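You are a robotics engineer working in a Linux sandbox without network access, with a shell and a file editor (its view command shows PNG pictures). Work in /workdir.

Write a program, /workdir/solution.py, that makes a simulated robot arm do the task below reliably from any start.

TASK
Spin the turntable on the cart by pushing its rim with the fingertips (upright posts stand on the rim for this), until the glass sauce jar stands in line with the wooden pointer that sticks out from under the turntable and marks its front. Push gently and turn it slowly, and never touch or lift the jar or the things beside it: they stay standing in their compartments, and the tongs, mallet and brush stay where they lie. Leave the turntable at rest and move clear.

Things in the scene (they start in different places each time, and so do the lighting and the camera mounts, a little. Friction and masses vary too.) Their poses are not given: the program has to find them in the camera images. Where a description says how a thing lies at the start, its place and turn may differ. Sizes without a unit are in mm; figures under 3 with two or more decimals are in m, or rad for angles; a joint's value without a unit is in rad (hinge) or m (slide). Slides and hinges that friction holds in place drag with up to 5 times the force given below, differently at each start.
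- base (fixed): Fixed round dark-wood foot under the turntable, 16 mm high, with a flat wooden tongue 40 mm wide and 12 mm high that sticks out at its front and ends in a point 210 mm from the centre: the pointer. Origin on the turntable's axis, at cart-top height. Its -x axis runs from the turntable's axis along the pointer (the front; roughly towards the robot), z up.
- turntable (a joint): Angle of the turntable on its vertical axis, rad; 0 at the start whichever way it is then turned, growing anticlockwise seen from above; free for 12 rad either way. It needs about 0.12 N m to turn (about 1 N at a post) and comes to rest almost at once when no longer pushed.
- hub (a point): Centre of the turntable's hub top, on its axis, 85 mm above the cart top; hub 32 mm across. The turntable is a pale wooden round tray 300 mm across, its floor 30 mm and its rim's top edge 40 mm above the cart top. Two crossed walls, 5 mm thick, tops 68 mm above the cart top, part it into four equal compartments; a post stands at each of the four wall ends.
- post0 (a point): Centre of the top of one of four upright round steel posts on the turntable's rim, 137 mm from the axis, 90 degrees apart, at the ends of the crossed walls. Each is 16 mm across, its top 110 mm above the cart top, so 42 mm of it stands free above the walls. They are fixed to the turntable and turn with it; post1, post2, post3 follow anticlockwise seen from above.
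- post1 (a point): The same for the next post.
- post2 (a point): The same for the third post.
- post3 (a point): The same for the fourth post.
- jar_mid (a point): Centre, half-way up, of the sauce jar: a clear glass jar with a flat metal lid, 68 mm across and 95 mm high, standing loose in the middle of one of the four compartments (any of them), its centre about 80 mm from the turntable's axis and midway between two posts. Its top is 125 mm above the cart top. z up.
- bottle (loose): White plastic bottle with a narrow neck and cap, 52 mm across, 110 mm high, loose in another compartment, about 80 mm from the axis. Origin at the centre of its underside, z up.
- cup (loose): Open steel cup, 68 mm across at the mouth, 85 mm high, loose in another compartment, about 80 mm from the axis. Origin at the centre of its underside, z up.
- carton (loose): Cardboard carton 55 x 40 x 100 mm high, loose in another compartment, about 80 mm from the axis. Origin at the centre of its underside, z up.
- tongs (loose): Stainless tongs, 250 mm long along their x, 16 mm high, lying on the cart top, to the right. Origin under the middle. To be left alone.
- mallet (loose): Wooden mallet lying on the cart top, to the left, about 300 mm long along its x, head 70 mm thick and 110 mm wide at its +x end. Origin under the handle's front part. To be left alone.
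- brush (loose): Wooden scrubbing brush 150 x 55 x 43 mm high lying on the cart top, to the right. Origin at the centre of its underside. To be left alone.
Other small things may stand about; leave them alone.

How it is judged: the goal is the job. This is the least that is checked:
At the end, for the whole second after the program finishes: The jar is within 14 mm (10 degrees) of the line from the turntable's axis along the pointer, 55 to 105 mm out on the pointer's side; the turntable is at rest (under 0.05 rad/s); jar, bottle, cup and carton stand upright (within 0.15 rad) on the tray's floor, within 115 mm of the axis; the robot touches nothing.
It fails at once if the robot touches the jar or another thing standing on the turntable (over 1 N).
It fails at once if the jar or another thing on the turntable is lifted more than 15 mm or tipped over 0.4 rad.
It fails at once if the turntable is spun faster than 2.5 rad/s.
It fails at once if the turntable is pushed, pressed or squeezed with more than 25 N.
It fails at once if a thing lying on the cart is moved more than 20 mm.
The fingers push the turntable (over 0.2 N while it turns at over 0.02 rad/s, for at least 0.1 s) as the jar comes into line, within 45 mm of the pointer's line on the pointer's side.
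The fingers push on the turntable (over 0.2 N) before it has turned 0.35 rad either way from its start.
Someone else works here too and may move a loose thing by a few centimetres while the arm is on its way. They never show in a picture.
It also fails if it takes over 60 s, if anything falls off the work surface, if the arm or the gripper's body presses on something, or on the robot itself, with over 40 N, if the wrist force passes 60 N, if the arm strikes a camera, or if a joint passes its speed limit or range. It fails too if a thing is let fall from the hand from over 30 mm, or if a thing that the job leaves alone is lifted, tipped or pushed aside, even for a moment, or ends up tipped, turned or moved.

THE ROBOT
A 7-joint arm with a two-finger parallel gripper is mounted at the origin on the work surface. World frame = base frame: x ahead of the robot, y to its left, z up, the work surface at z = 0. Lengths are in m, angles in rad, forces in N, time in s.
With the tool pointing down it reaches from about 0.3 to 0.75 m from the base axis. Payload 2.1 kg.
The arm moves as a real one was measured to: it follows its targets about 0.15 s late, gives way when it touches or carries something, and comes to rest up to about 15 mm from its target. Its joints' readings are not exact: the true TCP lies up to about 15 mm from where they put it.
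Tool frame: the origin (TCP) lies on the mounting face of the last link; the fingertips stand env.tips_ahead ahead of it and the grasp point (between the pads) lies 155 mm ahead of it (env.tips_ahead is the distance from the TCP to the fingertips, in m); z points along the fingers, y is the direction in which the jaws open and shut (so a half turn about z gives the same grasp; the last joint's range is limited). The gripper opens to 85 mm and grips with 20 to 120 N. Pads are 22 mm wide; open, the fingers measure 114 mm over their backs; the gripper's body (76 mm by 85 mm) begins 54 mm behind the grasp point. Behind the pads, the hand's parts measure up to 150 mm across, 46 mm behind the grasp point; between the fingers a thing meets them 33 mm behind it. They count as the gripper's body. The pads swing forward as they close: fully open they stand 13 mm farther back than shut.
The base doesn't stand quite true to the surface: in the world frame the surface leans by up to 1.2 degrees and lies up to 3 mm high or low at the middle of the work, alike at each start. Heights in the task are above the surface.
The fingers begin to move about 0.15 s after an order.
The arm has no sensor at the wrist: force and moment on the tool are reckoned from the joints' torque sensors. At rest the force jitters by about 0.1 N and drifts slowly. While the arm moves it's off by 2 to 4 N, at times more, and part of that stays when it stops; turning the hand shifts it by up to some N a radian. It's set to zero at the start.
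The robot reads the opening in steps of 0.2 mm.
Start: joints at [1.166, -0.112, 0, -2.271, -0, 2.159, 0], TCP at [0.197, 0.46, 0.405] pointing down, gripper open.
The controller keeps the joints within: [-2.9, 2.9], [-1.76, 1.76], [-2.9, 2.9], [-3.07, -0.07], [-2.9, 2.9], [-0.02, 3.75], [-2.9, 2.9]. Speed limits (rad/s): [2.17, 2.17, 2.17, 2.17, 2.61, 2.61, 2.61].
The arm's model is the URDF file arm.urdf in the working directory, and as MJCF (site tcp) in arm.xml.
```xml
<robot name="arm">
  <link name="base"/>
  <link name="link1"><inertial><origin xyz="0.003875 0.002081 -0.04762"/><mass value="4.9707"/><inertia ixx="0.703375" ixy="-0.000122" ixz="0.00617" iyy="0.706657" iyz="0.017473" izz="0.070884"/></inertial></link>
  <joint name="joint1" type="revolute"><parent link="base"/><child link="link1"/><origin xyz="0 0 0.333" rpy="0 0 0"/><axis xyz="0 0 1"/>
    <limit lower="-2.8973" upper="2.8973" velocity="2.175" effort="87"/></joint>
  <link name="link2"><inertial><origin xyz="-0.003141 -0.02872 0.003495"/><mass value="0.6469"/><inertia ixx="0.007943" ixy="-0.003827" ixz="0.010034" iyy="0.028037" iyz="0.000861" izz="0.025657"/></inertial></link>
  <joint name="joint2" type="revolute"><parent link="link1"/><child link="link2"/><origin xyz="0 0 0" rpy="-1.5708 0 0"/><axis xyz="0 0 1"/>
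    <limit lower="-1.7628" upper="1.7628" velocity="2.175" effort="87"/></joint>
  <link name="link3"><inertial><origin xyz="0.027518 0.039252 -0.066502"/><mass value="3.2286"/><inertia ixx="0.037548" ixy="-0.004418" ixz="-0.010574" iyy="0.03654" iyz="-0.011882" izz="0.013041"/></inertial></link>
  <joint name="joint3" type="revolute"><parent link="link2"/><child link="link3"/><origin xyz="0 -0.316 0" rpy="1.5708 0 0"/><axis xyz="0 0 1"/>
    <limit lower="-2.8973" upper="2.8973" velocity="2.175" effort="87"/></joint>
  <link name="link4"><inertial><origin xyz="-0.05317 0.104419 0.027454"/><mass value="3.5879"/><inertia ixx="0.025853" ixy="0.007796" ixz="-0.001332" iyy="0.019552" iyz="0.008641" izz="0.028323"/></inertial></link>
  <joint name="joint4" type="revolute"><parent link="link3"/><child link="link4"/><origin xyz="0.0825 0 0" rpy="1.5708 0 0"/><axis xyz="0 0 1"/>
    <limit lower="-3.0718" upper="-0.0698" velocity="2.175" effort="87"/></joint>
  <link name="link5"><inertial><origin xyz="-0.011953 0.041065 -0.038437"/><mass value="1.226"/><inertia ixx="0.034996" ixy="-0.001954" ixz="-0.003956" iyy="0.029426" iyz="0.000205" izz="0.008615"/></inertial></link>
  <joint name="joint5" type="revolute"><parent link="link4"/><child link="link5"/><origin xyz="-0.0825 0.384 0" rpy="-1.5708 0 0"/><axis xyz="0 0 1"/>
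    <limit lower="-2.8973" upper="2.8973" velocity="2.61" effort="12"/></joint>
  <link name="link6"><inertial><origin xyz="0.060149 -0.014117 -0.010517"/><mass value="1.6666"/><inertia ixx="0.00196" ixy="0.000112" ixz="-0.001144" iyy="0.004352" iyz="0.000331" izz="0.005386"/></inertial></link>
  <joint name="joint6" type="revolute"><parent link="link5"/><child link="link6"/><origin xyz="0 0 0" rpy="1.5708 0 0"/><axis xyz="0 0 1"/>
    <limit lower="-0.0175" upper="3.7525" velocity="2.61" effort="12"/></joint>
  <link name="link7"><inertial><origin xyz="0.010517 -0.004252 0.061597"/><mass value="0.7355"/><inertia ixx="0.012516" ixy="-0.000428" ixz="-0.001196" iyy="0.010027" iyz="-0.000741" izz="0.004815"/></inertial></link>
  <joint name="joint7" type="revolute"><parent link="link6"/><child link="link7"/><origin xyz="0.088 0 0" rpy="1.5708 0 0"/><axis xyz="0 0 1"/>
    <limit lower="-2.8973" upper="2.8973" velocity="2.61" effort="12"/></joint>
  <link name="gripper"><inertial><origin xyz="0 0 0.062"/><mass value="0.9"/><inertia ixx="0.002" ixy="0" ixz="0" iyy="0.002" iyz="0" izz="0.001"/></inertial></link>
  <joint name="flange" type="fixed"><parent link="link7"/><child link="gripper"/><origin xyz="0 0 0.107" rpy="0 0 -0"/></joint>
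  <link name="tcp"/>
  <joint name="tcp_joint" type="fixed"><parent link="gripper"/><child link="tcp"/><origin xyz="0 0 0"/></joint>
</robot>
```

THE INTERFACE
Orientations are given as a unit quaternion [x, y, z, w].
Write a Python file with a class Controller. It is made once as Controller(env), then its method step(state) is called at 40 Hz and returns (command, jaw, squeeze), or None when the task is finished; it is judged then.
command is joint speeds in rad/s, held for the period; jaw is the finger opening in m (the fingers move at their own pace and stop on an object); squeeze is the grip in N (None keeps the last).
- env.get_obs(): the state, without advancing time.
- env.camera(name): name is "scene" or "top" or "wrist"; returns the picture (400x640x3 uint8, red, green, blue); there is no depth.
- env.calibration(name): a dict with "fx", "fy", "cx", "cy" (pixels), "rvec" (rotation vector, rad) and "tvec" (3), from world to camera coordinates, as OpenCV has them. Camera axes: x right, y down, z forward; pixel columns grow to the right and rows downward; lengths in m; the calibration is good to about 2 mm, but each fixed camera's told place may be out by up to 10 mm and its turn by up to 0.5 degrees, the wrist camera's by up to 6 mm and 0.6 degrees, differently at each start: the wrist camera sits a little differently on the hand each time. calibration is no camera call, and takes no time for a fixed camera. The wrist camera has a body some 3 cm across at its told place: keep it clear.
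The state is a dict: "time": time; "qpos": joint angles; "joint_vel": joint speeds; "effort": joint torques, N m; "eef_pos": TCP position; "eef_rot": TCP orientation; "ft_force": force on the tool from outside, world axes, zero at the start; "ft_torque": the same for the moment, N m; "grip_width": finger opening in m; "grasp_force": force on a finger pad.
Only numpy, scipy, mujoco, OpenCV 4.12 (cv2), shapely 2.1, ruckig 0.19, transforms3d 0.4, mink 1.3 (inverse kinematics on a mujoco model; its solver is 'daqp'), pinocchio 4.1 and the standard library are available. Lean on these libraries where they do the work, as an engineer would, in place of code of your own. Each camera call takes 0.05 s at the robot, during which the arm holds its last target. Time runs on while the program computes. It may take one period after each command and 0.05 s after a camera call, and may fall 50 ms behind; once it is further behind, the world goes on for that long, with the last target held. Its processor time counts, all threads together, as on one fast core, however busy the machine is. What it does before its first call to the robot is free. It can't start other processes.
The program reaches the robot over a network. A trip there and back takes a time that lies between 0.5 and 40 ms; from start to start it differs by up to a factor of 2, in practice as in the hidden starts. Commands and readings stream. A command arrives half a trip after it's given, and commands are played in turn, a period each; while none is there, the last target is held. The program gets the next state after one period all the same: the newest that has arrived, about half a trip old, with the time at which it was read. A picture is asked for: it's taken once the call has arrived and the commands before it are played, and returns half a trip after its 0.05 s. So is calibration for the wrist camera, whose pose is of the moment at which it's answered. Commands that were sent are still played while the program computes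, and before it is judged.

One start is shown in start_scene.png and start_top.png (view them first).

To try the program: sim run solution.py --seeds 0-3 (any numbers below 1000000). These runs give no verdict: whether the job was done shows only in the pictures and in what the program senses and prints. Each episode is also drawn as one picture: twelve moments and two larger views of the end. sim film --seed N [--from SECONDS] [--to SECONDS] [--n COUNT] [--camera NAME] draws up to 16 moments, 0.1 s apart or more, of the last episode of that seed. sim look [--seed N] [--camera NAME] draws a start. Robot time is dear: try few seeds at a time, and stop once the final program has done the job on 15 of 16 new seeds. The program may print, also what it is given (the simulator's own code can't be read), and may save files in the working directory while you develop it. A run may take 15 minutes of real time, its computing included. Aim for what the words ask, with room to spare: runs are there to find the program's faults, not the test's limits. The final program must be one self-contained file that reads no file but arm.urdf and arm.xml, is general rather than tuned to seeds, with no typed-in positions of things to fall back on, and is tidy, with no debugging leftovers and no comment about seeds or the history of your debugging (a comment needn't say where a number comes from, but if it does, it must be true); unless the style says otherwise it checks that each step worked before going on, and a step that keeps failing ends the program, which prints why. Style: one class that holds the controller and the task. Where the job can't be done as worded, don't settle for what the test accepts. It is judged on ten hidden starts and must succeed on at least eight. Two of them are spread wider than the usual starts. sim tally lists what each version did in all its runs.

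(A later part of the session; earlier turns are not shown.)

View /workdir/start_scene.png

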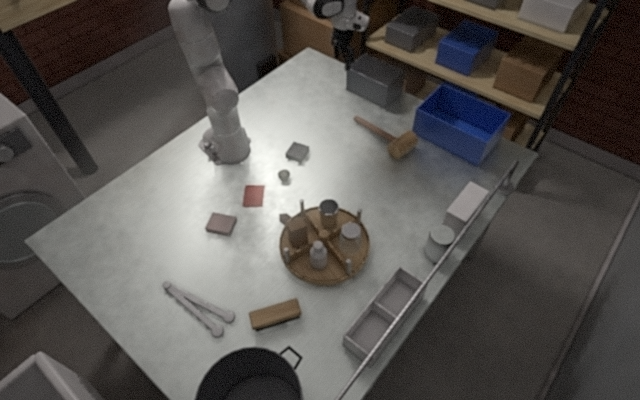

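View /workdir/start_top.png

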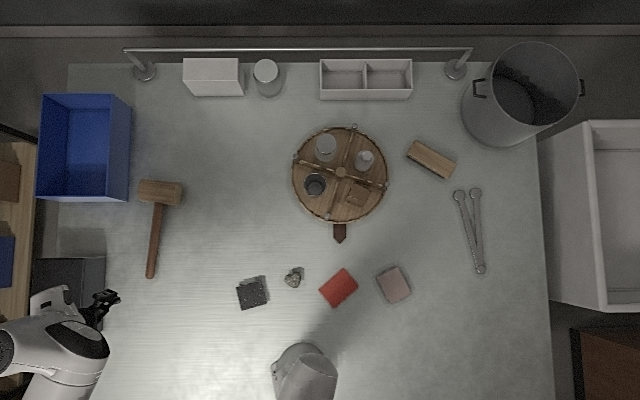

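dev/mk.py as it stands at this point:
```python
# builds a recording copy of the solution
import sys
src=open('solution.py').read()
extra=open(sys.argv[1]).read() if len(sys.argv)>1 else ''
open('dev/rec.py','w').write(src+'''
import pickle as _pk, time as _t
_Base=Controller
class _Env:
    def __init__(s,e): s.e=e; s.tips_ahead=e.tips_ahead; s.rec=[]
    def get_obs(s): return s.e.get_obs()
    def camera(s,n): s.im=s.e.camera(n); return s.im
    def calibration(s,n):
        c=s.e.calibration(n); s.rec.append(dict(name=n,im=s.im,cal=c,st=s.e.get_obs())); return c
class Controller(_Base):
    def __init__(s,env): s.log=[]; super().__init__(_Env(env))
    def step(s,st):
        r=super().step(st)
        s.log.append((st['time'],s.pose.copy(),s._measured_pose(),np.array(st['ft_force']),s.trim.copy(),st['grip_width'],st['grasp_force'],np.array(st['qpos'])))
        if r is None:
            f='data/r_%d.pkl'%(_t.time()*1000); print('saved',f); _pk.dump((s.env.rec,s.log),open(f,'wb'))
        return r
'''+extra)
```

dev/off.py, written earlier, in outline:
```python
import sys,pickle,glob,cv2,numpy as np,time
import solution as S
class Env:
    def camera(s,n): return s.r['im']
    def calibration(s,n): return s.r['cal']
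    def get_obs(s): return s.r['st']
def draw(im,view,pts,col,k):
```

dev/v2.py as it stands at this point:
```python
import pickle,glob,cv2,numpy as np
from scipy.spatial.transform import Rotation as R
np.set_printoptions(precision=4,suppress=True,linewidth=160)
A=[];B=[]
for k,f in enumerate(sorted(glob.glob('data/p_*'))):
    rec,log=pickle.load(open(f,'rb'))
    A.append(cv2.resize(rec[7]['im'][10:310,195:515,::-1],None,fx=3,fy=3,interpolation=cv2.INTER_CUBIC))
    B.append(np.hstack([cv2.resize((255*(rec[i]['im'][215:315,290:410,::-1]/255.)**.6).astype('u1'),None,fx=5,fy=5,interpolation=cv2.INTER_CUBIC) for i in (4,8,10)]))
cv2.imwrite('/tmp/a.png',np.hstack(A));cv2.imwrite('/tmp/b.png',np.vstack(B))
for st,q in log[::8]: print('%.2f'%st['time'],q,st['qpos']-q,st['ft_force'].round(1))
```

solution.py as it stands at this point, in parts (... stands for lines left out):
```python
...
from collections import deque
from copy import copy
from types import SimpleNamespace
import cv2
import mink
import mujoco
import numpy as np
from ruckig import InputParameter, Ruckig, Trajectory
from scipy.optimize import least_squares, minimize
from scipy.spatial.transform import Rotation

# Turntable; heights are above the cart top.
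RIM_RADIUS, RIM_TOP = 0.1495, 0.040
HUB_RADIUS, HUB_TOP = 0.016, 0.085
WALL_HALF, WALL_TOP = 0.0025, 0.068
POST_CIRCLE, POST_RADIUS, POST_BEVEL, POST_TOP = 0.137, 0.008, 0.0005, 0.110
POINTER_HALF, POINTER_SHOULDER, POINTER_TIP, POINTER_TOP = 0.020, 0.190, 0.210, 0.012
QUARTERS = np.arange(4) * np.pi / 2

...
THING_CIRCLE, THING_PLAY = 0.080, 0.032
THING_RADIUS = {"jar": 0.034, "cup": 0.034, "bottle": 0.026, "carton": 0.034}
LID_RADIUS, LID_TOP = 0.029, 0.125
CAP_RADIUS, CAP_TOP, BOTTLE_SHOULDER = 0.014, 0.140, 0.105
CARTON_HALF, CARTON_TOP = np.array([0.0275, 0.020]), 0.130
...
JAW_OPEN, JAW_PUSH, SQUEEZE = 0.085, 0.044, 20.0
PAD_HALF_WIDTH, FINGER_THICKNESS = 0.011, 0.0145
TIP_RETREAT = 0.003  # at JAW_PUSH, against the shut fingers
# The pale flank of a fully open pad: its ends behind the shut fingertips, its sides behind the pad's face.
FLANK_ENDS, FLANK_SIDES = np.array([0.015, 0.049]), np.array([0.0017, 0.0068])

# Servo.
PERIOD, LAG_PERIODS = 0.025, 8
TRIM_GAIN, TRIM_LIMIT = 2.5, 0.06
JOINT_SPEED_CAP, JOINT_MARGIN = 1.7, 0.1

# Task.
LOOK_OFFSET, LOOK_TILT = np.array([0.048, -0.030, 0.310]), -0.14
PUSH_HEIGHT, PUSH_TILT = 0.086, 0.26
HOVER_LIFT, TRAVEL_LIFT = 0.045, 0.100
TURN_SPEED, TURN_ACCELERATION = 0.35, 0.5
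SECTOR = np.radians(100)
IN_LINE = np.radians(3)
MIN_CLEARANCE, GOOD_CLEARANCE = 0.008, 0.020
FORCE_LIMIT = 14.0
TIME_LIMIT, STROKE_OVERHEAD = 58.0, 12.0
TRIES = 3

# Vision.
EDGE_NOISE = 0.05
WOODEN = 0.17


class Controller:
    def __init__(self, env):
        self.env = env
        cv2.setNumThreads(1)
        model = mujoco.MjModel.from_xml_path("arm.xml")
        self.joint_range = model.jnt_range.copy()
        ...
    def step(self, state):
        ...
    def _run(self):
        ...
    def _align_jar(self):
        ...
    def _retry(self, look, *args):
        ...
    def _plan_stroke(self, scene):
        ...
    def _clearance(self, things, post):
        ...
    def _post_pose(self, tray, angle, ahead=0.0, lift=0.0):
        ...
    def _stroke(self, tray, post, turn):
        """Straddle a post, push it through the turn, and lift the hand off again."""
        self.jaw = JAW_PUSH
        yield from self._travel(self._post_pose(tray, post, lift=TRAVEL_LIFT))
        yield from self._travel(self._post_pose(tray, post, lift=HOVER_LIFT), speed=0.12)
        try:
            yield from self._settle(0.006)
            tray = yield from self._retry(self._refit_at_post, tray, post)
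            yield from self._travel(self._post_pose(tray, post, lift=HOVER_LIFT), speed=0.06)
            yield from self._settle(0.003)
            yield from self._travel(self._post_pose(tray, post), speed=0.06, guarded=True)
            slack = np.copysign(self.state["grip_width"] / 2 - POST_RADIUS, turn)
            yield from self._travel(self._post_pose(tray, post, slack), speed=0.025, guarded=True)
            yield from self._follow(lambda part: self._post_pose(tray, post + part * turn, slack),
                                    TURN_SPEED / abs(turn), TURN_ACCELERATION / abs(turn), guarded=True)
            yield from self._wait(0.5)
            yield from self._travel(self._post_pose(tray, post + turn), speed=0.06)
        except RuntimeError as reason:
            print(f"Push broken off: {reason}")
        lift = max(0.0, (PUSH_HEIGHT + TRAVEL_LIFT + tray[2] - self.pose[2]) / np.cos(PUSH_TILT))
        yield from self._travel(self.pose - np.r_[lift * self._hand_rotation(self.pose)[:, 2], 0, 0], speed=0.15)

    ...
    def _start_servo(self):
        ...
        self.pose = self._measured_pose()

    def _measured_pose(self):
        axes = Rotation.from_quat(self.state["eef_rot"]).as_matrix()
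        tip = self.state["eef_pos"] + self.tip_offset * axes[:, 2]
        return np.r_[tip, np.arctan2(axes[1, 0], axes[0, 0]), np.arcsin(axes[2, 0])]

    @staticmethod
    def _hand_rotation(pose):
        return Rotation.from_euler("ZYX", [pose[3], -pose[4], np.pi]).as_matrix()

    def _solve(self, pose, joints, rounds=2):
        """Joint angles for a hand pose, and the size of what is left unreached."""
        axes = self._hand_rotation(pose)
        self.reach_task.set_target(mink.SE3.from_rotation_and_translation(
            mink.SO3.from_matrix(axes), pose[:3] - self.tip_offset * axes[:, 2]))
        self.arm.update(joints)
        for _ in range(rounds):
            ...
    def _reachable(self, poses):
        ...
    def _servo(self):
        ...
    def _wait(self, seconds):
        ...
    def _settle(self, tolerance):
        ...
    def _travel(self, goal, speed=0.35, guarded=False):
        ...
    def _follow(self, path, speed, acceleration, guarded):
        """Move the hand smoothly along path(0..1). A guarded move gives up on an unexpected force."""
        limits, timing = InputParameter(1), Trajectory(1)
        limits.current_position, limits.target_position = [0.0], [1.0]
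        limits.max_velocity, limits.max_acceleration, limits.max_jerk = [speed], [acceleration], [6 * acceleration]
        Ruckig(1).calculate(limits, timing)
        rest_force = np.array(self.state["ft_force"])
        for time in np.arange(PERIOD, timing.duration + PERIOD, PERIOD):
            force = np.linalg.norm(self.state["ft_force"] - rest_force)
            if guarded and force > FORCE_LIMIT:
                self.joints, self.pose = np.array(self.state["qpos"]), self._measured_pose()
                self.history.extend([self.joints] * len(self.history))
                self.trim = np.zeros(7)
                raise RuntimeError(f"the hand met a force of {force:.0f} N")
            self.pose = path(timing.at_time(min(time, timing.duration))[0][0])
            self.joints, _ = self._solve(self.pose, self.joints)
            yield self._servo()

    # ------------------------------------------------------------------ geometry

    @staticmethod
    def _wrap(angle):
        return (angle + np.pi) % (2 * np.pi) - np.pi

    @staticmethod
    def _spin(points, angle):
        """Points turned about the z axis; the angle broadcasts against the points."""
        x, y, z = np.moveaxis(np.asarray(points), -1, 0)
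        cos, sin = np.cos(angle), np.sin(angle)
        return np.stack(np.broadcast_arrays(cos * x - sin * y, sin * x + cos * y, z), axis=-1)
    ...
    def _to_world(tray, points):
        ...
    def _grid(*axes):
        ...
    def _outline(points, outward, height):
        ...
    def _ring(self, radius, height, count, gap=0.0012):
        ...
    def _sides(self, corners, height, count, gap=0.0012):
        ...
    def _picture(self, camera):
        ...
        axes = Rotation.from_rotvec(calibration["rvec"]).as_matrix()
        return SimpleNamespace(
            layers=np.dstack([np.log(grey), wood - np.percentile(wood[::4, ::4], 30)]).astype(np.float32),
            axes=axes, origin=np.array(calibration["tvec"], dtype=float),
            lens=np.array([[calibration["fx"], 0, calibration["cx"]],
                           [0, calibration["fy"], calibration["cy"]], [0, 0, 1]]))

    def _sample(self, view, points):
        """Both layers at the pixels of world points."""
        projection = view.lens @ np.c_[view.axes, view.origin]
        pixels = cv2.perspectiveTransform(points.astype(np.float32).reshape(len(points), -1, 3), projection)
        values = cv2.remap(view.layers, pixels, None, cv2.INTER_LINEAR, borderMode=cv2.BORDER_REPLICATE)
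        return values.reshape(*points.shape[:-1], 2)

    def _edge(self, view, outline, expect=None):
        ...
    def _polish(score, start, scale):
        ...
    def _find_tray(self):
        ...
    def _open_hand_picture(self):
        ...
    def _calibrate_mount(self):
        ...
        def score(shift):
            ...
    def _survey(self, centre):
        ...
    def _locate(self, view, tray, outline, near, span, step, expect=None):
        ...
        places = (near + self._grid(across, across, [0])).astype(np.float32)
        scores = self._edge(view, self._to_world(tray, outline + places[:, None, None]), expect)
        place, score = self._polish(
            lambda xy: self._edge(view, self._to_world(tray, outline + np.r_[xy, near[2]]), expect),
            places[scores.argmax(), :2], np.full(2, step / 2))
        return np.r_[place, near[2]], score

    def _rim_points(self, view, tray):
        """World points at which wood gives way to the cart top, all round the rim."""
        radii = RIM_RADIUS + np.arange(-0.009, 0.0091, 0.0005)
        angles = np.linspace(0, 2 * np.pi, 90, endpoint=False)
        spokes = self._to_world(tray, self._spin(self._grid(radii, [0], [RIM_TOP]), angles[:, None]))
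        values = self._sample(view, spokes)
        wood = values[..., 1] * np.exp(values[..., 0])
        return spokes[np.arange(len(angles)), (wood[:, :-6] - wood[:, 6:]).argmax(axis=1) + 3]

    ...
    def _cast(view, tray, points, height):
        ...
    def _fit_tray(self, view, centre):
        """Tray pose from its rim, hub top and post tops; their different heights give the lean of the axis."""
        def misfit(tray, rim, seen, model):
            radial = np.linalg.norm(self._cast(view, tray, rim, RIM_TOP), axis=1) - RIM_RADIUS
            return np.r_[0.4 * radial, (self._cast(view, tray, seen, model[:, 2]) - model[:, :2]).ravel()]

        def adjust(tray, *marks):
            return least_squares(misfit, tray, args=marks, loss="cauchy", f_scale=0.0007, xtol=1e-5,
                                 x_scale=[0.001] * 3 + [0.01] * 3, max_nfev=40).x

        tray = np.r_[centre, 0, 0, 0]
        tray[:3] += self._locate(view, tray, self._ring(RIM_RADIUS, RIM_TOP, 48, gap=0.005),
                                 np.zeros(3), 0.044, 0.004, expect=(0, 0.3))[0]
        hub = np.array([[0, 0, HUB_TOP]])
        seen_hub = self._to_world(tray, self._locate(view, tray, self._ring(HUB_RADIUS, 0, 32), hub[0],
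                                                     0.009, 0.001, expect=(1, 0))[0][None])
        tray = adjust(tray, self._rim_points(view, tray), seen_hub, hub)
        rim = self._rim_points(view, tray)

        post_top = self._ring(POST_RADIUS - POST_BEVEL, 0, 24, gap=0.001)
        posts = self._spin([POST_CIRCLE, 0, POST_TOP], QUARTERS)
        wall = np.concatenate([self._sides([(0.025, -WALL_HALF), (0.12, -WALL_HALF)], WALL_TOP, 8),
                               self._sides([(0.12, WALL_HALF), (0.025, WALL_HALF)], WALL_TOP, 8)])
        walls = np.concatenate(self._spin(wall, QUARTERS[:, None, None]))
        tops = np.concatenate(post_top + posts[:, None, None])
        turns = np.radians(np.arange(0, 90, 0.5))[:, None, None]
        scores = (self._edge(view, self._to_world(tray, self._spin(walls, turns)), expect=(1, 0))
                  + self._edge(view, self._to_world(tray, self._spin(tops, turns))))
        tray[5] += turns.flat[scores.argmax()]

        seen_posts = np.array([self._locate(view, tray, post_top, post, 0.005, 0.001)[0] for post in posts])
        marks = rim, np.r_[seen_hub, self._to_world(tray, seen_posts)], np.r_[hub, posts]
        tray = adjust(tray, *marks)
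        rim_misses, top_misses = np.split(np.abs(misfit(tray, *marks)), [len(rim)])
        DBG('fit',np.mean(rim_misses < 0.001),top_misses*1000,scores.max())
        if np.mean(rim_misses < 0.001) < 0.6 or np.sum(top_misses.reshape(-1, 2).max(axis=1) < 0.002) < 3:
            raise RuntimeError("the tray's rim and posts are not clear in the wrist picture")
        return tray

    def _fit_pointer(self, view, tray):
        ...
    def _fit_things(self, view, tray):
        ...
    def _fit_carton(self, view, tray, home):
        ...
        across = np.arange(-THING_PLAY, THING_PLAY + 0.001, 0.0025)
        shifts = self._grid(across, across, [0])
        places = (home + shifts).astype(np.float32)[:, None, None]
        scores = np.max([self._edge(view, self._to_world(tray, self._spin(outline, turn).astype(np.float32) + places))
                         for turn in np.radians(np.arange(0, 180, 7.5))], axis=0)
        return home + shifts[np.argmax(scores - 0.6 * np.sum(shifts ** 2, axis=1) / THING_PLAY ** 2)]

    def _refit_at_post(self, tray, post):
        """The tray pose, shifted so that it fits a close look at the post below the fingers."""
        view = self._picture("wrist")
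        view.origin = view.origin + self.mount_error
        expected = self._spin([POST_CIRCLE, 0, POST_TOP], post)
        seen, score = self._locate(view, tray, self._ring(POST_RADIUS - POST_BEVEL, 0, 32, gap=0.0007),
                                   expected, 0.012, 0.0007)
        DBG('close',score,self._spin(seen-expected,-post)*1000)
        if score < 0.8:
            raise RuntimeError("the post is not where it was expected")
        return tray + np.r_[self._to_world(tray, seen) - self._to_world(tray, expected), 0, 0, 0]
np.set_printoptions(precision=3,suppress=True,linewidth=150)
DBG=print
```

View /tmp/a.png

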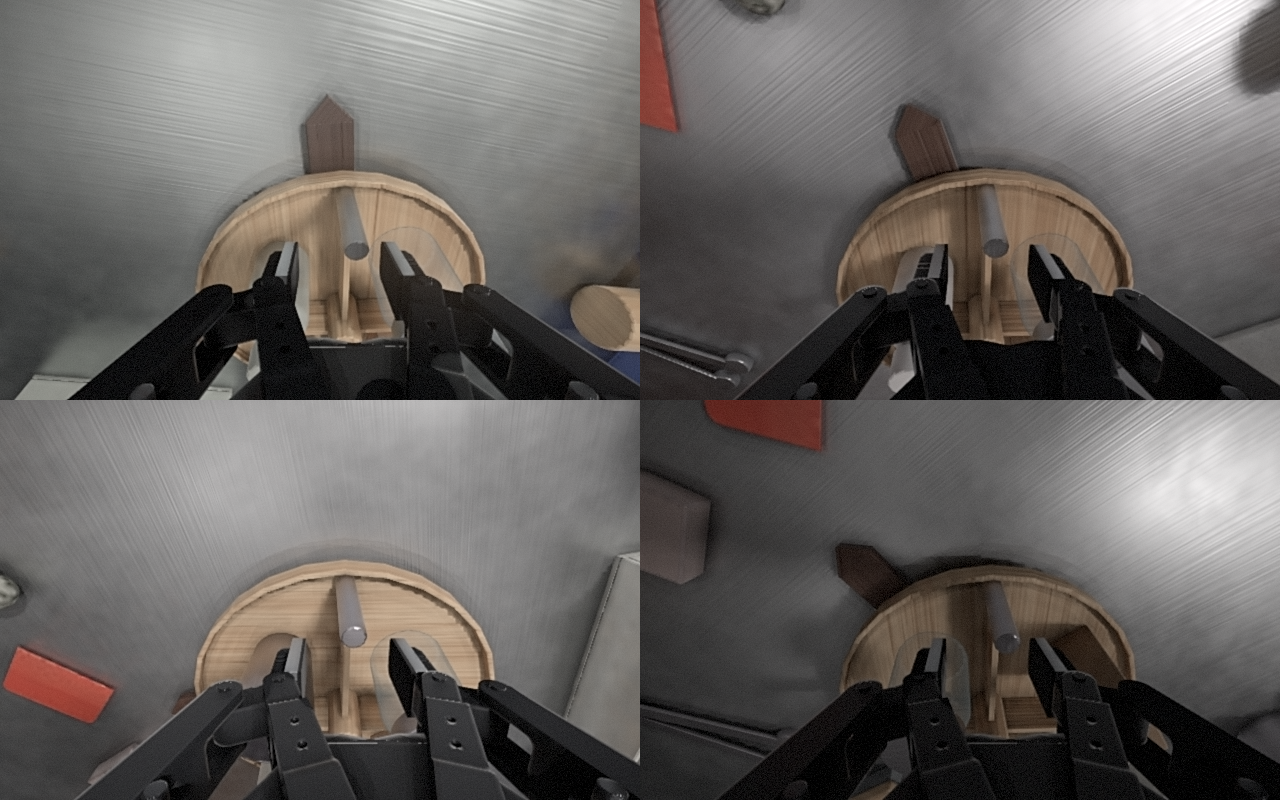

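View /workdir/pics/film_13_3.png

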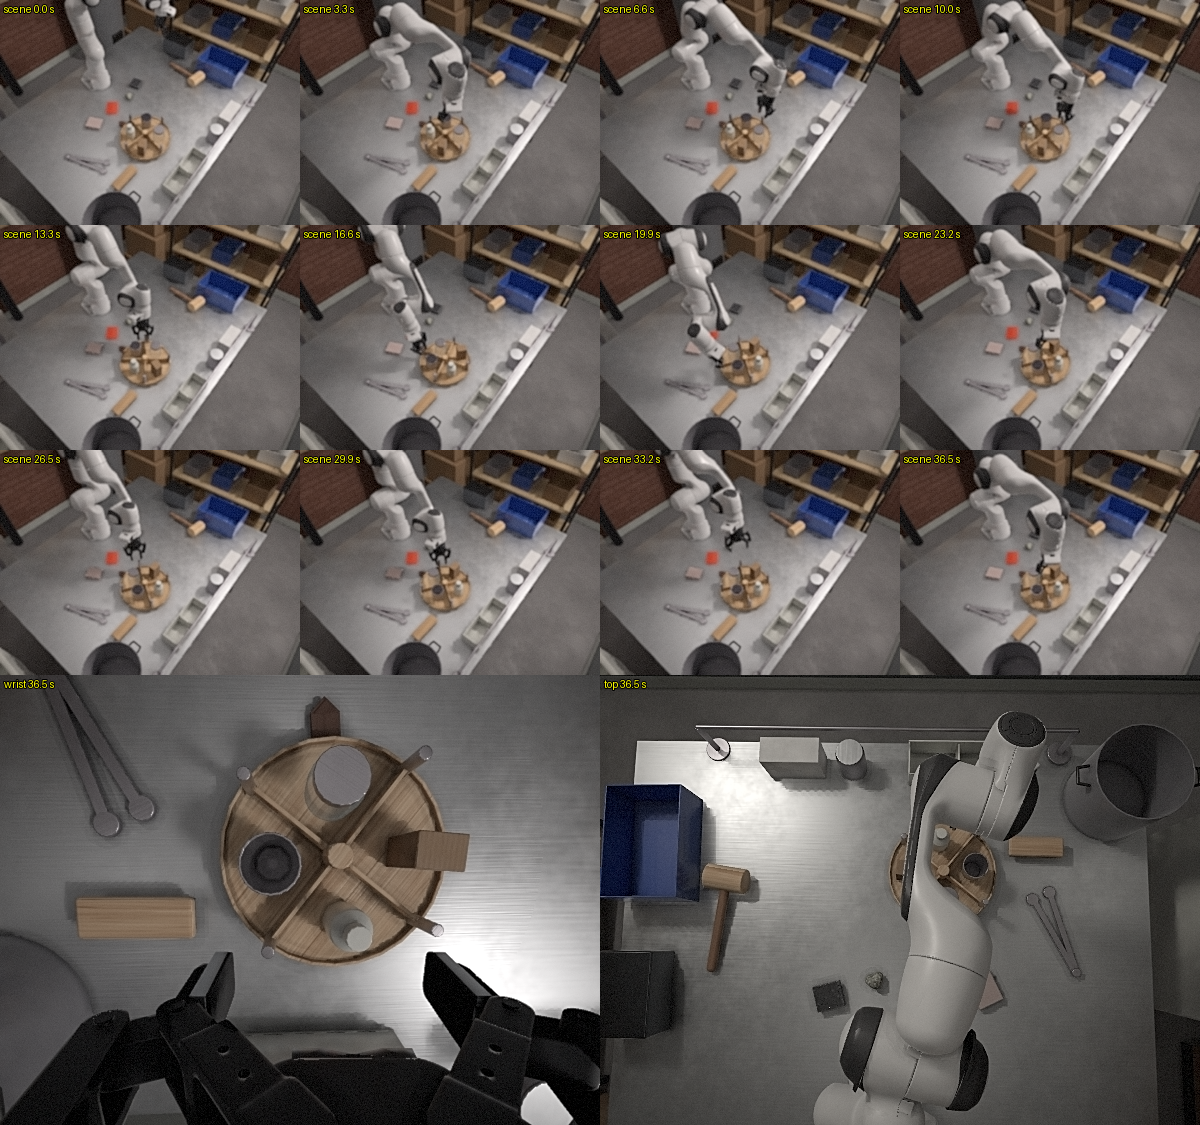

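```bash
cd /workdir; python - <<'E'
s=open('solution.py').read()
s=s.replace("JOINT_SPEED_CAP, JOINT_MARGIN = 1.7, 0.1","JOINT_SPEED, JOINT_SPEED_CAP, JOINT_MARGIN = 1.0, 1.35, 0.1")
s=s.replace("PUSH_HEIGHT, PUSH_TILT = 0.086, 0.26","PUSH_HEIGHT, PUSH_TILT = 0.086, 0.2")
s=s.replace("SECTOR = np.radians(100)","SECTOR, LONGEST_LEG = np.radians(90), np.radians(50)")
s=s.replace('''        limits, timing = InputParameter(1), Trajectory(1)
''','''        samples = [self.joints]
        for part in np.linspace(0, 1, 11)[1:]:
            samples.append(self._solve(path(part), samples[-1], rounds=3)[0])
        speed = min(speed, JOINT_SPEED / max(10 * np.abs(np.diff(samples, axis=0)).max(), 1e-6))
        acceleration = min(acceleration, 2.5 * speed)
        limits, timing = InputParameter(1), Trajectory(1)
''')
a=s.index("            yield from self._follow(lambda part: self._post_pose(tray, post + part"); b=s.index("            yield from self._travel(self._post_pose(tray, post + turn)")
s=s[:a]+'''            legs = int(np.ceil(abs(turn) / LONGEST_LEG))
            for _ in range(legs):
                leg = turn / legs
                yield from self._travel(self._post_pose(tray, post, slack), speed=0.025, guarded=True)
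                yield from self._follow(lambda part: self._post_pose(tray, post + part * leg, slack),
                                    TURN_SPEED / abs(leg), TURN_ACCELERATION / abs(leg), guarded=True)
                yield from self._settle(0.004)
                tray = tray + [0,0,0,0,0,leg]
                try: self._refit_at_post(tray, post)
                except RuntimeError: pass
            turn=0
'''+s[b:]
s=s.replace("expected, 0.012, 0.0007)","expected, 0.02, 0.0008)")
s=s.replace("        expected = self._spin([POST_CIRCLE","        self.env.rec[-1].update(tray=tray.copy(),post=post,mount=self.mount_error)\n        expected = self._spin([POST_CIRCLE")
open('solution.py','w').write(s)
E
mv data/r_* data/old; python dev/mk.py; sim run dev/rec.py --seeds 7-8 | grep -v -e mount -e ptr -e '  fit' -e things
python - <<'E'
import pickle,glob,numpy as np,cv2
from scipy.spatial.transform import Rotation as R
ims=[]
for f in sorted(glob.glob('data/r_*')):
    rec,log=pickle.load(open(f,'rb')); ims+=[cv2.resize(r['im'][120:380,150:540,::-1],None,fx=1.3,fy=1.3) for r in rec if 'tray' in r][:4]
ims+=[ims[0]*0]*(8-len(ims))
cv2.imwrite('/tmp/a.png',np.vstack([np.hstack(ims[:4]),np.hstack(ims[4:8])]))
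rec,log=pickle.load(open(sorted(glob.glob('data/p_*'))[0],'rb')); c=rec[0]['cal']; Rc=R.from_rotvec(c['rvec']).as_matrix(); C=-Rc.T@c['tvec']
for u,v,z in [(459,115,0),(490,95,.2),(533,95,.2),(576,95,.2),(490,95,.25),(533,95,.25),(500,156,0),(473,98,.2)]:
    d=Rc.T@[(u-c['cx'])/c['fx'],(v-c['cy'])/c['fy'],1]; print(u,v,(C+d*(z-C[2])/d[2]).round(3))
E
```

View /tmp/a.png

```text
seed 7: ran (41.53 s, 0.47 s of it while the program computed)
  peaks (forces smoothed over 0.04 s; joint_speed as a share of its limit): {'wrist_N': 4.26, 'joint_speed': 0.47}
  printed:
    tray [ 0.557  0.106  0.    -0.022 -0.022  0.076] {'jar': [61.0, 56.0], 'cup': [-57.0, -63.0], 'bottle': [-58.0, 59.0], 'carton': [55.0, -61.0]}
    2.7 s: the jar is +125.1 deg from the pointer
    stroke [-85.645 125.106]
    close 2.3390250205993652 [ 5.547 -2.607  0.   ]
    close 2.1922450065612793 [ 4.087 -0.637  0.   ]
    close 3.0426478385925293 [ 2.701 -1.402  0.   ]
    close 2.4725935459136963 [ 1.165 -0.341  0.   ]
    tray [ 0.555  0.106 -0.    -0.02  -0.017  0.754] {'jar': [-57.0, 61.0], 'cup': [62.0, -57.0], 'bottle': [-58.0, -57.0], 'carton': [60.0, 55.0]}
    25.6 s: the jar is -3.9 deg from the pointer
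    stroke [43.203 -3.89 ]
    close 2.2133798599243164 [ -5.091 -11.464   0.   ]
    close 2.7454633712768555 [-2.462  0.824  0.   ]
    tray [ 0.555  0.106 -0.001 -0.013 -0.014  0.687] {'jar': [-57.0, 61.0], 'cup': [63.0, -56.0], 'bottle': [-58.0, -56.0], 'carton': [60.0, 55.0]}
    39.7 s: the jar is -0.1 deg from the pointer
    Done: the jar is in line and the hand is clear.
    saved data/r_1799218035596.pkl
seed 8: ran (41.67 s, 0.51 s of it while the program computed)
  peaks (forces smoothed over 0.04 s; joint_speed as a share of its limit): {'wrist_N': 3.91, 'joint_speed': 0.48}
  printed:
    tray [ 0.573  0.122 -0.    -0.018 -0.015  0.102] {'jar': [60.0, -60.0], 'cup': [-58.0, 52.0], 'bottle': [53.0, 57.0], 'carton': [-59.0, -56.0]}
    2.9 s: the jar is -130.1 deg from the pointer
    stroke [  95.869 -130.121]
    close 1.742588996887207 [-3.089 -6.513  0.   ]
    close 1.872801423072815 [-7.1   -0.265  0.   ]
    close 2.4372000694274902 [-8.635  1.028  0.   ]
    close 2.6343696117401123 [-3.373  1.271  0.   ]
    tray [ 0.573  0.122 -0.001 -0.014 -0.019  1.053] {'jar': [-60.0, 60.0], 'cup': [58.0, -53.0], 'bottle': [-54.0, -57.0], 'carton': [52.0, 50.0]}
    26.5 s: the jar is -4.7 deg from the pointer
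    stroke [-29.683  -4.679]
    close 2.163160800933838 [  3.114 -11.061   0.   ]
    close 2.362673044204712 [-0.763  0.25   0.   ]
    tray [ 0.573  0.122 -0.001 -0.016 -0.021  0.963] {'jar': [-61.0, 59.0], 'cup': [58.0, -54.0], 'bottle': [-53.0, -57.0], 'carton': [62.0, 57.0]}
    39.9 s: the jar is -0.1 deg from the pointer
    Done: the jar is in line and the hand is clear.
    saved data/r_1799218035582.pkl
seed 7 drawn, picture: /workdir/pics/film_15_7.png
seed 8 drawn, picture: /workdir/pics/film_15_8.png
2 run
459 115 [ 0.792 -0.498  0.   ]
490 95 [ 0.777 -0.505  0.2  ]
533 95 [ 0.78  -0.626  0.2  ]
576 95 [ 0.784 -0.748  0.2  ]
490 95 [ 0.755 -0.48   0.25 ]
533 95 [ 0.758 -0.595  0.25 ]
500 156 [ 0.658 -0.627  0.   ]
473 98 [ 0.766 -0.457  0.2  ]
```

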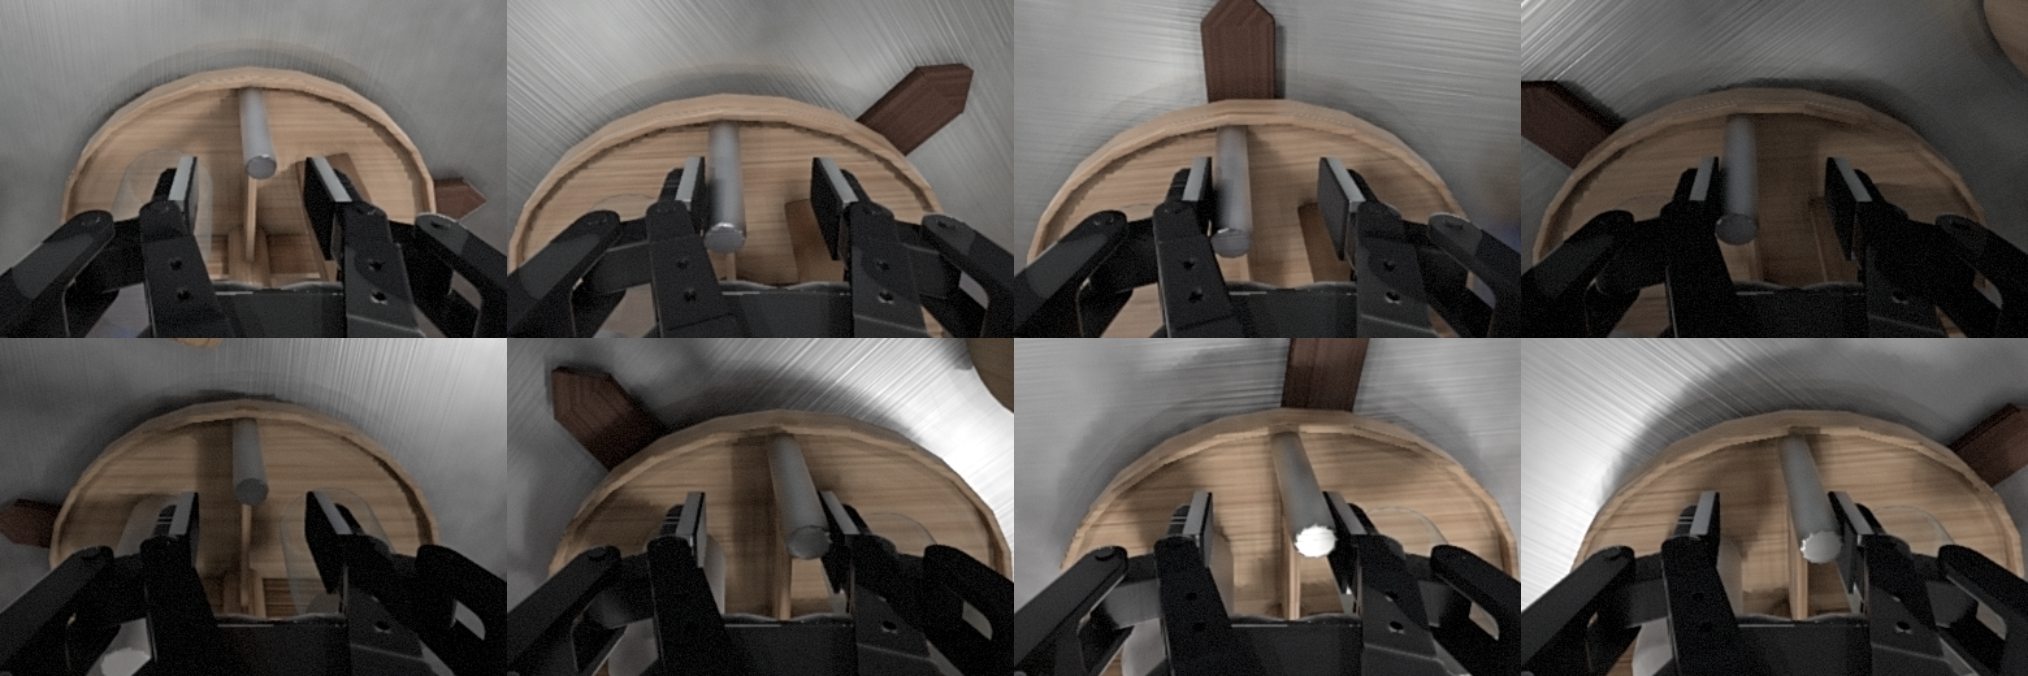

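```bash
cd /workdir; python - <<'E'
s=open('solution.py').read()
s=s.replace("RIM_RADIUS, RIM_TOP = 0.1495, 0.040","RIM_RADIUS, RIM_BOTTOM, RIM_TOP = 0.1495, 0.020, 0.040")
a=s.index("    def _rim_points"); b=s.index("        post_top = self._ring")
s=s[:a]+'''    def _rim_points(self, view, tray, angles):
        """World points at which the tray's wood gives way to the cart top, and their heights on the tray.

        Where the camera sees the tray's side, that is its lower edge; elsewhere the top of the rim.
        """
        eye = self._eye(view) - tray[:3]
        heights = np.where(self._spin(eye, -tray[5] - angles)[:, 0] > RIM_RADIUS, RIM_BOTTOM, RIM_TOP)
        spoke = self._grid(RIM_RADIUS + np.arange(-0.01, 0.0101, 0.0005), [0], [0])
        spokes = self._to_world(tray, self._spin(spoke, angles[:, None]) + heights[:, None, None] * [0, 0, 1])
        values = self._sample(view, spokes)
        wood = values[..., 1] * np.exp(values[..., 0])
        return spokes[np.arange(len(angles)), (wood[:, :-6] - wood[:, 6:]).argmax(axis=1) + 3], heights

    def _adjust(self, view, tray, angles, seen, model, free):
        """Fit the free terms of a tray pose to the rim at these angles and to marks seen at world points.

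        Returns the pose, the share of the rim that agrees with it, and the number of marks that do.
        """
        rim, rim_heights = self._rim_points(view, tray, angles)
        eye = self._eye(view)
        rays, heights = np.r_[rim, seen] - eye, np.r_[rim_heights, model[:, 2]]
        steps = np.diag([0.001] * 3 + [0.01] * 3)[free]

        def misfit(change):
            pose = tray + change @ steps
            axes = Rotation.from_euler("XYZ", pose[3:]).as_matrix()
            start, ways = (eye - pose[:3]) @ axes, rays @ axes
            hits = start[:2] + ways[:, :2] * ((heights - start[2]) / ways[:, 2])[:, None]
            radial = np.linalg.norm(hits[:len(rim)], axis=1) - RIM_RADIUS
            return 1000 * np.r_[RIM_WEIGHT * radial, (hits[len(rim):] - model[:, :2]).ravel()]

        fit = least_squares(misfit, np.zeros(len(free)), loss="cauchy", f_scale=0.7, xtol=1e-3, max_nfev=40)
        rim_misses, mark_misses = np.split(np.abs(fit.fun), [len(rim)])
        DBG('  adj',np.mean(rim_misses < 1),mark_misses,fit.cost)
        return tray + fit.x @ steps, np.mean(rim_misses < 1), np.sum(mark_misses.reshape(-1, 2).max(axis=1) < 2)

    def _fit_tray(self, view, centre):
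        """Tray pose from its rim, hub top and post tops; their different heights give the lean of the axis."""
        tray = np.r_[centre, 0, 0, 0]
        tray[:3] += self._locate(view, tray, self._ring(RIM_RADIUS, RIM_TOP, 48, gap=0.005),
                                 np.zeros(3), 0.044, 0.004, expect=(0, 0.3))[0]
        all_round = np.linspace(0, 2 * np.pi, 90, endpoint=False)
        hub = np.array([[0, 0, HUB_TOP]])
        seen_hub, _ = self._locate(view, tray, self._ring(HUB_RADIUS, 0, 32), hub[0], 0.009, 0.001, expect=(1, 0))
        seen_hub = self._to_world(tray, seen_hub[None])
        tray, _, _ = self._adjust(view, tray, all_round, seen_hub, hub, free=[0, 1, 2, 3, 4])

'''+s[b:]
a=s.index("        marks = rim,"); b=s.index('''            raise RuntimeError("the tray's rim and''')
s=s[:a]+'''        tray, rim_share, marks = self._adjust(view, tray, all_round, np.r_[seen_hub, self._to_world(tray, seen_posts)],
                                              np.r_[hub, posts], free=[0, 1, 2, 3, 4, 5])
        if rim_share < 0.6 or marks < 3:
'''+s[b:]
s=s.replace("    def _sample(self",'''    @staticmethod
    def _eye(view):
        return -view.origin @ view.axes

    def _sample(self''')
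s=s.replace("WOODEN = 0.17\n","WOODEN = 0.17\nRIM_WEIGHT = 0.4\n")
a=s.index("    def _refit_at_post"); b=s.index("np.set_printoptions")
s=s[:a]+'''    def _refit_at_post(self, tray, post):
        """The tray pose fitted anew to a close look at the post by the fingers and the rim around it.

        The arm's readings err differently from pose to pose, so only a look from nearby places the pad well.
        """
        view = self._picture("wrist")
        view.origin = view.origin + self.mount_error
        if hasattr(self.env,'rec'): self.env.rec[-1].update(tray=tray.copy(),post=post,mount=self.mount_error)
        model = self._spin([POST_CIRCLE, 0, POST_TOP], post)
        seen, score = self._locate(view, tray, self._ring(POST_RADIUS - POST_BEVEL, 0, 32, gap=0.0007),
                                   model, 0.02, 0.0008)
        DBG('close',score,self._spin(seen-model,-post)*1000)
        if score < 0.8:
            raise RuntimeError("the post is not where it was expected")
        seen = self._to_world(tray, seen)
        fitted = tray + np.r_[seen - self._to_world(tray, model), 0, 0, 0]
        for _ in range(2):
            fitted, rim_share, marks = self._adjust(view, fitted, post + np.radians(np.arange(-75, 76, 2.5)),
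                                                    seen[None], model[None], free=[0, 1, 2, 5])
        DBG('  refit',(fitted-tray)[:3]*1000,np.degrees(fitted-tray)[5],rim_share)
        if rim_share < 0.5 or not marks or abs(fitted[5] - tray[5]) > np.radians(10):
            raise RuntimeError("the rim around the post is not where it was expected")
        return fitted
'''+s[b:]
open('solution.py','w').write(s)
E
cat > dev/cl.py <<'E'
import sys; sys.path.insert(0,'dev')
from off import *
L=[]; S.DBG=lambda *a: L.append(a)
e=Env(); c=S.Controller(e)
V=[r for f in sorted(glob.glob('data/r_*')) for r in pickle.load(open(f,'rb'))[0] if 'tray' in r]
for h in (.016,.018,.020,.022,.024,.026):
    S.RIM_BOTTOM=h; cost=0; dz=[]
    for r in V:
        e.r=r; c.mount_error=r['mount']; L.clear(); t=time.time(); c._refit_at_post(r['tray'],r['post']); cost+=L[-2][3]; dz.append(L[-1][1][2])
        if h==.02: print(L[0][1:],L[-1][1:],round(time.time()-t,3))
    print(h,cost,np.mean(dz),np.std(dz))
E
python dev/cl.py
```

```text
Traceback (most recent call last):
  File "/workdir/dev/cl.py", line 9, in <module>
    e.r=r; c.mount_error=r['mount']; L.clear(); t=time.time(); c._refit_at_post(r['tray'],r['post']); cost+=L[-2][3]; dz.append(L[-1][1][2])
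                                                               ~~~~~~~~~~~~~~~~^^^^^^^^^^^^^^^^^^^^^
  File "/workdir/solution.py", line 594, in _refit_at_post
    raise RuntimeError("the rim around the post is not where it was expected")
RuntimeError: the rim around the post is not where it was expected
```

```bash
cd /workdir; wc -l solution.py; sed -i 's/c._refit_at_post(r\[.tray.\],r\[.post.\]); /T(r); /; s/^for h in/def T(r):\n    try: c._refit_at_post(r["tray"],r["post"])\n    except RuntimeError as x: print(x,L[-1])\nfor h in/' dev/cl.py; python dev/cl.py
```

```text
597 solution.py
the rim around the post is not where it was expected ('  refit', array([0.8704, 8.0201, 2.3822]), np.float64(1.5850145750324687), np.float64(0.9836065573770492))
the rim around the post is not where it was expected ('  refit', array([ 3.98  , 12.5093,  5.2425]), np.float64(5.1273502091337), np.float64(0.9180327868852459))
the rim around the post is not where it was expected ('  refit', array([2.5873, 6.1007, 4.2423]), np.float64(0.3309823388788319), np.float64(0.9180327868852459))
the rim around the post is not where it was expected ('  refit', array([-0.721 ,  2.1377,  4.0968]), np.float64(1.1500548788224374), np.float64(0.8852459016393442))
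0.016 51.54520235591696 3.2516164486068235 1.5048916517733109
the rim around the post is not where it was expected ('  refit', array([ 3.5888, 12.373 ,  4.2532]), np.float64(5.164982435424579), np.float64(0.9344262295081968))
0.018 46.17780189978582 2.5290290196469862 1.381031352655445
(np.float64(1.742588996887207), array([-3.089 , -6.5133,  0.    ])) (array([-9.211 ,  2.2819, -0.7663]), np.float64(0.9830959222552274), np.float64(0.9508196721311475)) 0.04
(np.float64(1.872801423072815), array([-7.1   , -0.2651,  0.    ])) (array([0.4082, 7.3058, 0.6728]), np.float64(1.6070676354347895), np.float64(0.9508196721311475)) 0.044
(np.float64(2.4372000694274902), array([-8.6353,  1.028 ,  0.    ])) (array([ 3.4922, 12.2997,  2.5008]), np.float64(5.240190615380938), np.float64(0.9016393442622951)) 0.048
(np.float64(2.6343696117401123), array([-3.3725,  1.271 ,  0.    ])) (array([ 7.2775, 10.5445,  2.1983]), np.float64(5.8675582294629285), np.float64(0.9344262295081968)) 0.047
(np.float64(2.163160800933838), array([  3.1143, -11.0607,   0.    ])) (array([ 1.5827, 13.603 ,  3.4151]), np.float64(0.8609969290142262), np.float64(1.0)) 0.04
(np.float64(2.362673044204712), array([-0.7632,  0.2502,  0.    ])) (array([-1.6641,  1.9563,  3.1377]), np.float64(0.3352653453790819), np.float64(0.9016393442622951)) 0.036
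(np.float64(2.3390250205993652), array([ 5.5475, -2.6074,  0.    ])) (array([2.5613, 6.7313, 2.5694]), np.float64(0.28529621361562957), np.float64(0.9344262295081968)) 0.038
(np.float64(2.1922450065612793), array([ 4.0873, -0.6375,  0.    ])) (array([-2.696 ,  7.2759,  2.9917]), np.float64(1.509848925687042), np.float64(0.9016393442622951)) 0.039
(np.float64(3.0426478385925293), array([ 2.7006, -1.4018,  0.    ])) (array([-6.5561,  9.4621,  3.7161]), np.float64(3.7304615215338206), np.float64(0.9672131147540983)) 0.047
(np.float64(2.4725935459136963), array([ 1.1648, -0.3405,  0.    ])) (array([-9.6977,  5.8018,  1.5859]), np.float64(4.549934051312922), np.float64(0.8524590163934426)) 0.047
(np.float64(2.2133798599243164), array([ -5.0914, -11.4644,   0.    ])) (array([-5.6773, 11.1557,  1.7139]), np.float64(0.37470402180056084), np.float64(1.0)) 0.037
(np.float64(2.7454633712768555), array([-2.4623,  0.8242,  0.    ])) (array([-1.172 ,  1.4097,  2.5554]), np.float64(1.075015560759428), np.float64(0.8852459016393442)) 0.041
0.02 43.87805768661444 2.190906179022743 1.2034054310015248
the rim around the post is not where it was expected ('  refit', array([-10.0644,   5.8738,   0.0254]), np.float64(4.5492926332923505), np.float64(0.8852459016393442))
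0.022 46.05594549154932 1.748029959907937 1.4446978133624615
the rim around the post is not where it was expected ('  refit', array([-9.1889,  1.5581, -2.6998]), np.float64(0.9198764680690932), np.float64(0.9508196721311475))
the rim around the post is not where it was expected ('  refit', array([-0.0078,  6.4993, -0.8029]), np.float64(1.5852572215955947), np.float64(0.9836065573770492))
the rim around the post is not where it was expected ('  refit', array([ 2.8662, 11.9249,  0.6183]), np.float64(5.256782724389371), np.float64(0.9180327868852459))
the rim around the post is not where it was expected ('  refit', array([ 6.6456, 10.9623,  0.4984]), np.float64(6.003641066343346), np.float64(0.9672131147540983))
the rim around the post is not where it was expected ('  refit', array([-2.3144,  2.0654,  1.1908]), np.float64(0.2556941692272252), np.float64(0.9344262295081968))
the rim around the post is not where it was expected ('  refit', array([-7.1778,  9.6238,  1.9052]), np.float64(3.6461652777112166), np.float64(0.9508196721311475))
the rim around the post is not where it was expected ('  refit', array([-10.3483,   5.6353,  -0.9091]), np.float64(4.480745864341709), np.float64(0.8852459016393442))
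0.024 49.923212215895106 0.7909722089165158 1.5656834891780291
the rim around the post is not where it was expected ('  refit', array([-9.1098,  1.0953, -3.5652]), np.float64(0.868254347682085), np.float64(0.9508196721311475))
the rim around the post is not where it was expected ('  refit', array([-0.1599,  6.1542, -2.0143]), np.float64(1.5808091122383678), np.float64(0.9672131147540983))
the rim around the post is not where it was expected ('  refit', array([ 3.1783, 11.6692, -1.8682]), np.float64(5.258037686935528), np.float64(0.8852459016393442))
the rim around the post is not where it was expected ('  refit', array([ 6.3923, 11.1277, -0.6547]), np.float64(6.0899368066337844), np.float64(0.9672131147540983))
the rim around the post is not where it was expected ('  refit', array([-2.6561,  2.7252,  1.1813]), np.float64(0.40758092028240167), np.float64(0.9180327868852459))
the rim around the post is not where it was expected ('  refit', array([-3.4301,  8.1277,  1.5412]), np.float64(1.41636598440849), np.float64(0.8688524590163934))
the rim around the post is not where it was expected ('  refit', array([-7.5155,  9.761 ,  0.7975]), np.float64(3.609223794144071), np.float64(0.9508196721311475))
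the rim around the post is not where it was expected ('  refit', array([-10.6285,   5.1821,  -1.3926]), np.float64(4.381741041510585), np.float64(0.8524590163934426))
the rim around the post is not where it was expected ('  refit', array([-6.3726, 10.394 , -1.0427]), np.float64(0.15278278637508957), np.float64(0.9836065573770492))
the rim around the post is not where it was expected ('  refit', array([-2.1909,  0.5223,  0.8498]), np.float64(1.1058558779141368), np.float64(0.9344262295081968))
0.026 57.74804586315355 -0.2869012066232796 1.6270619317767896
```

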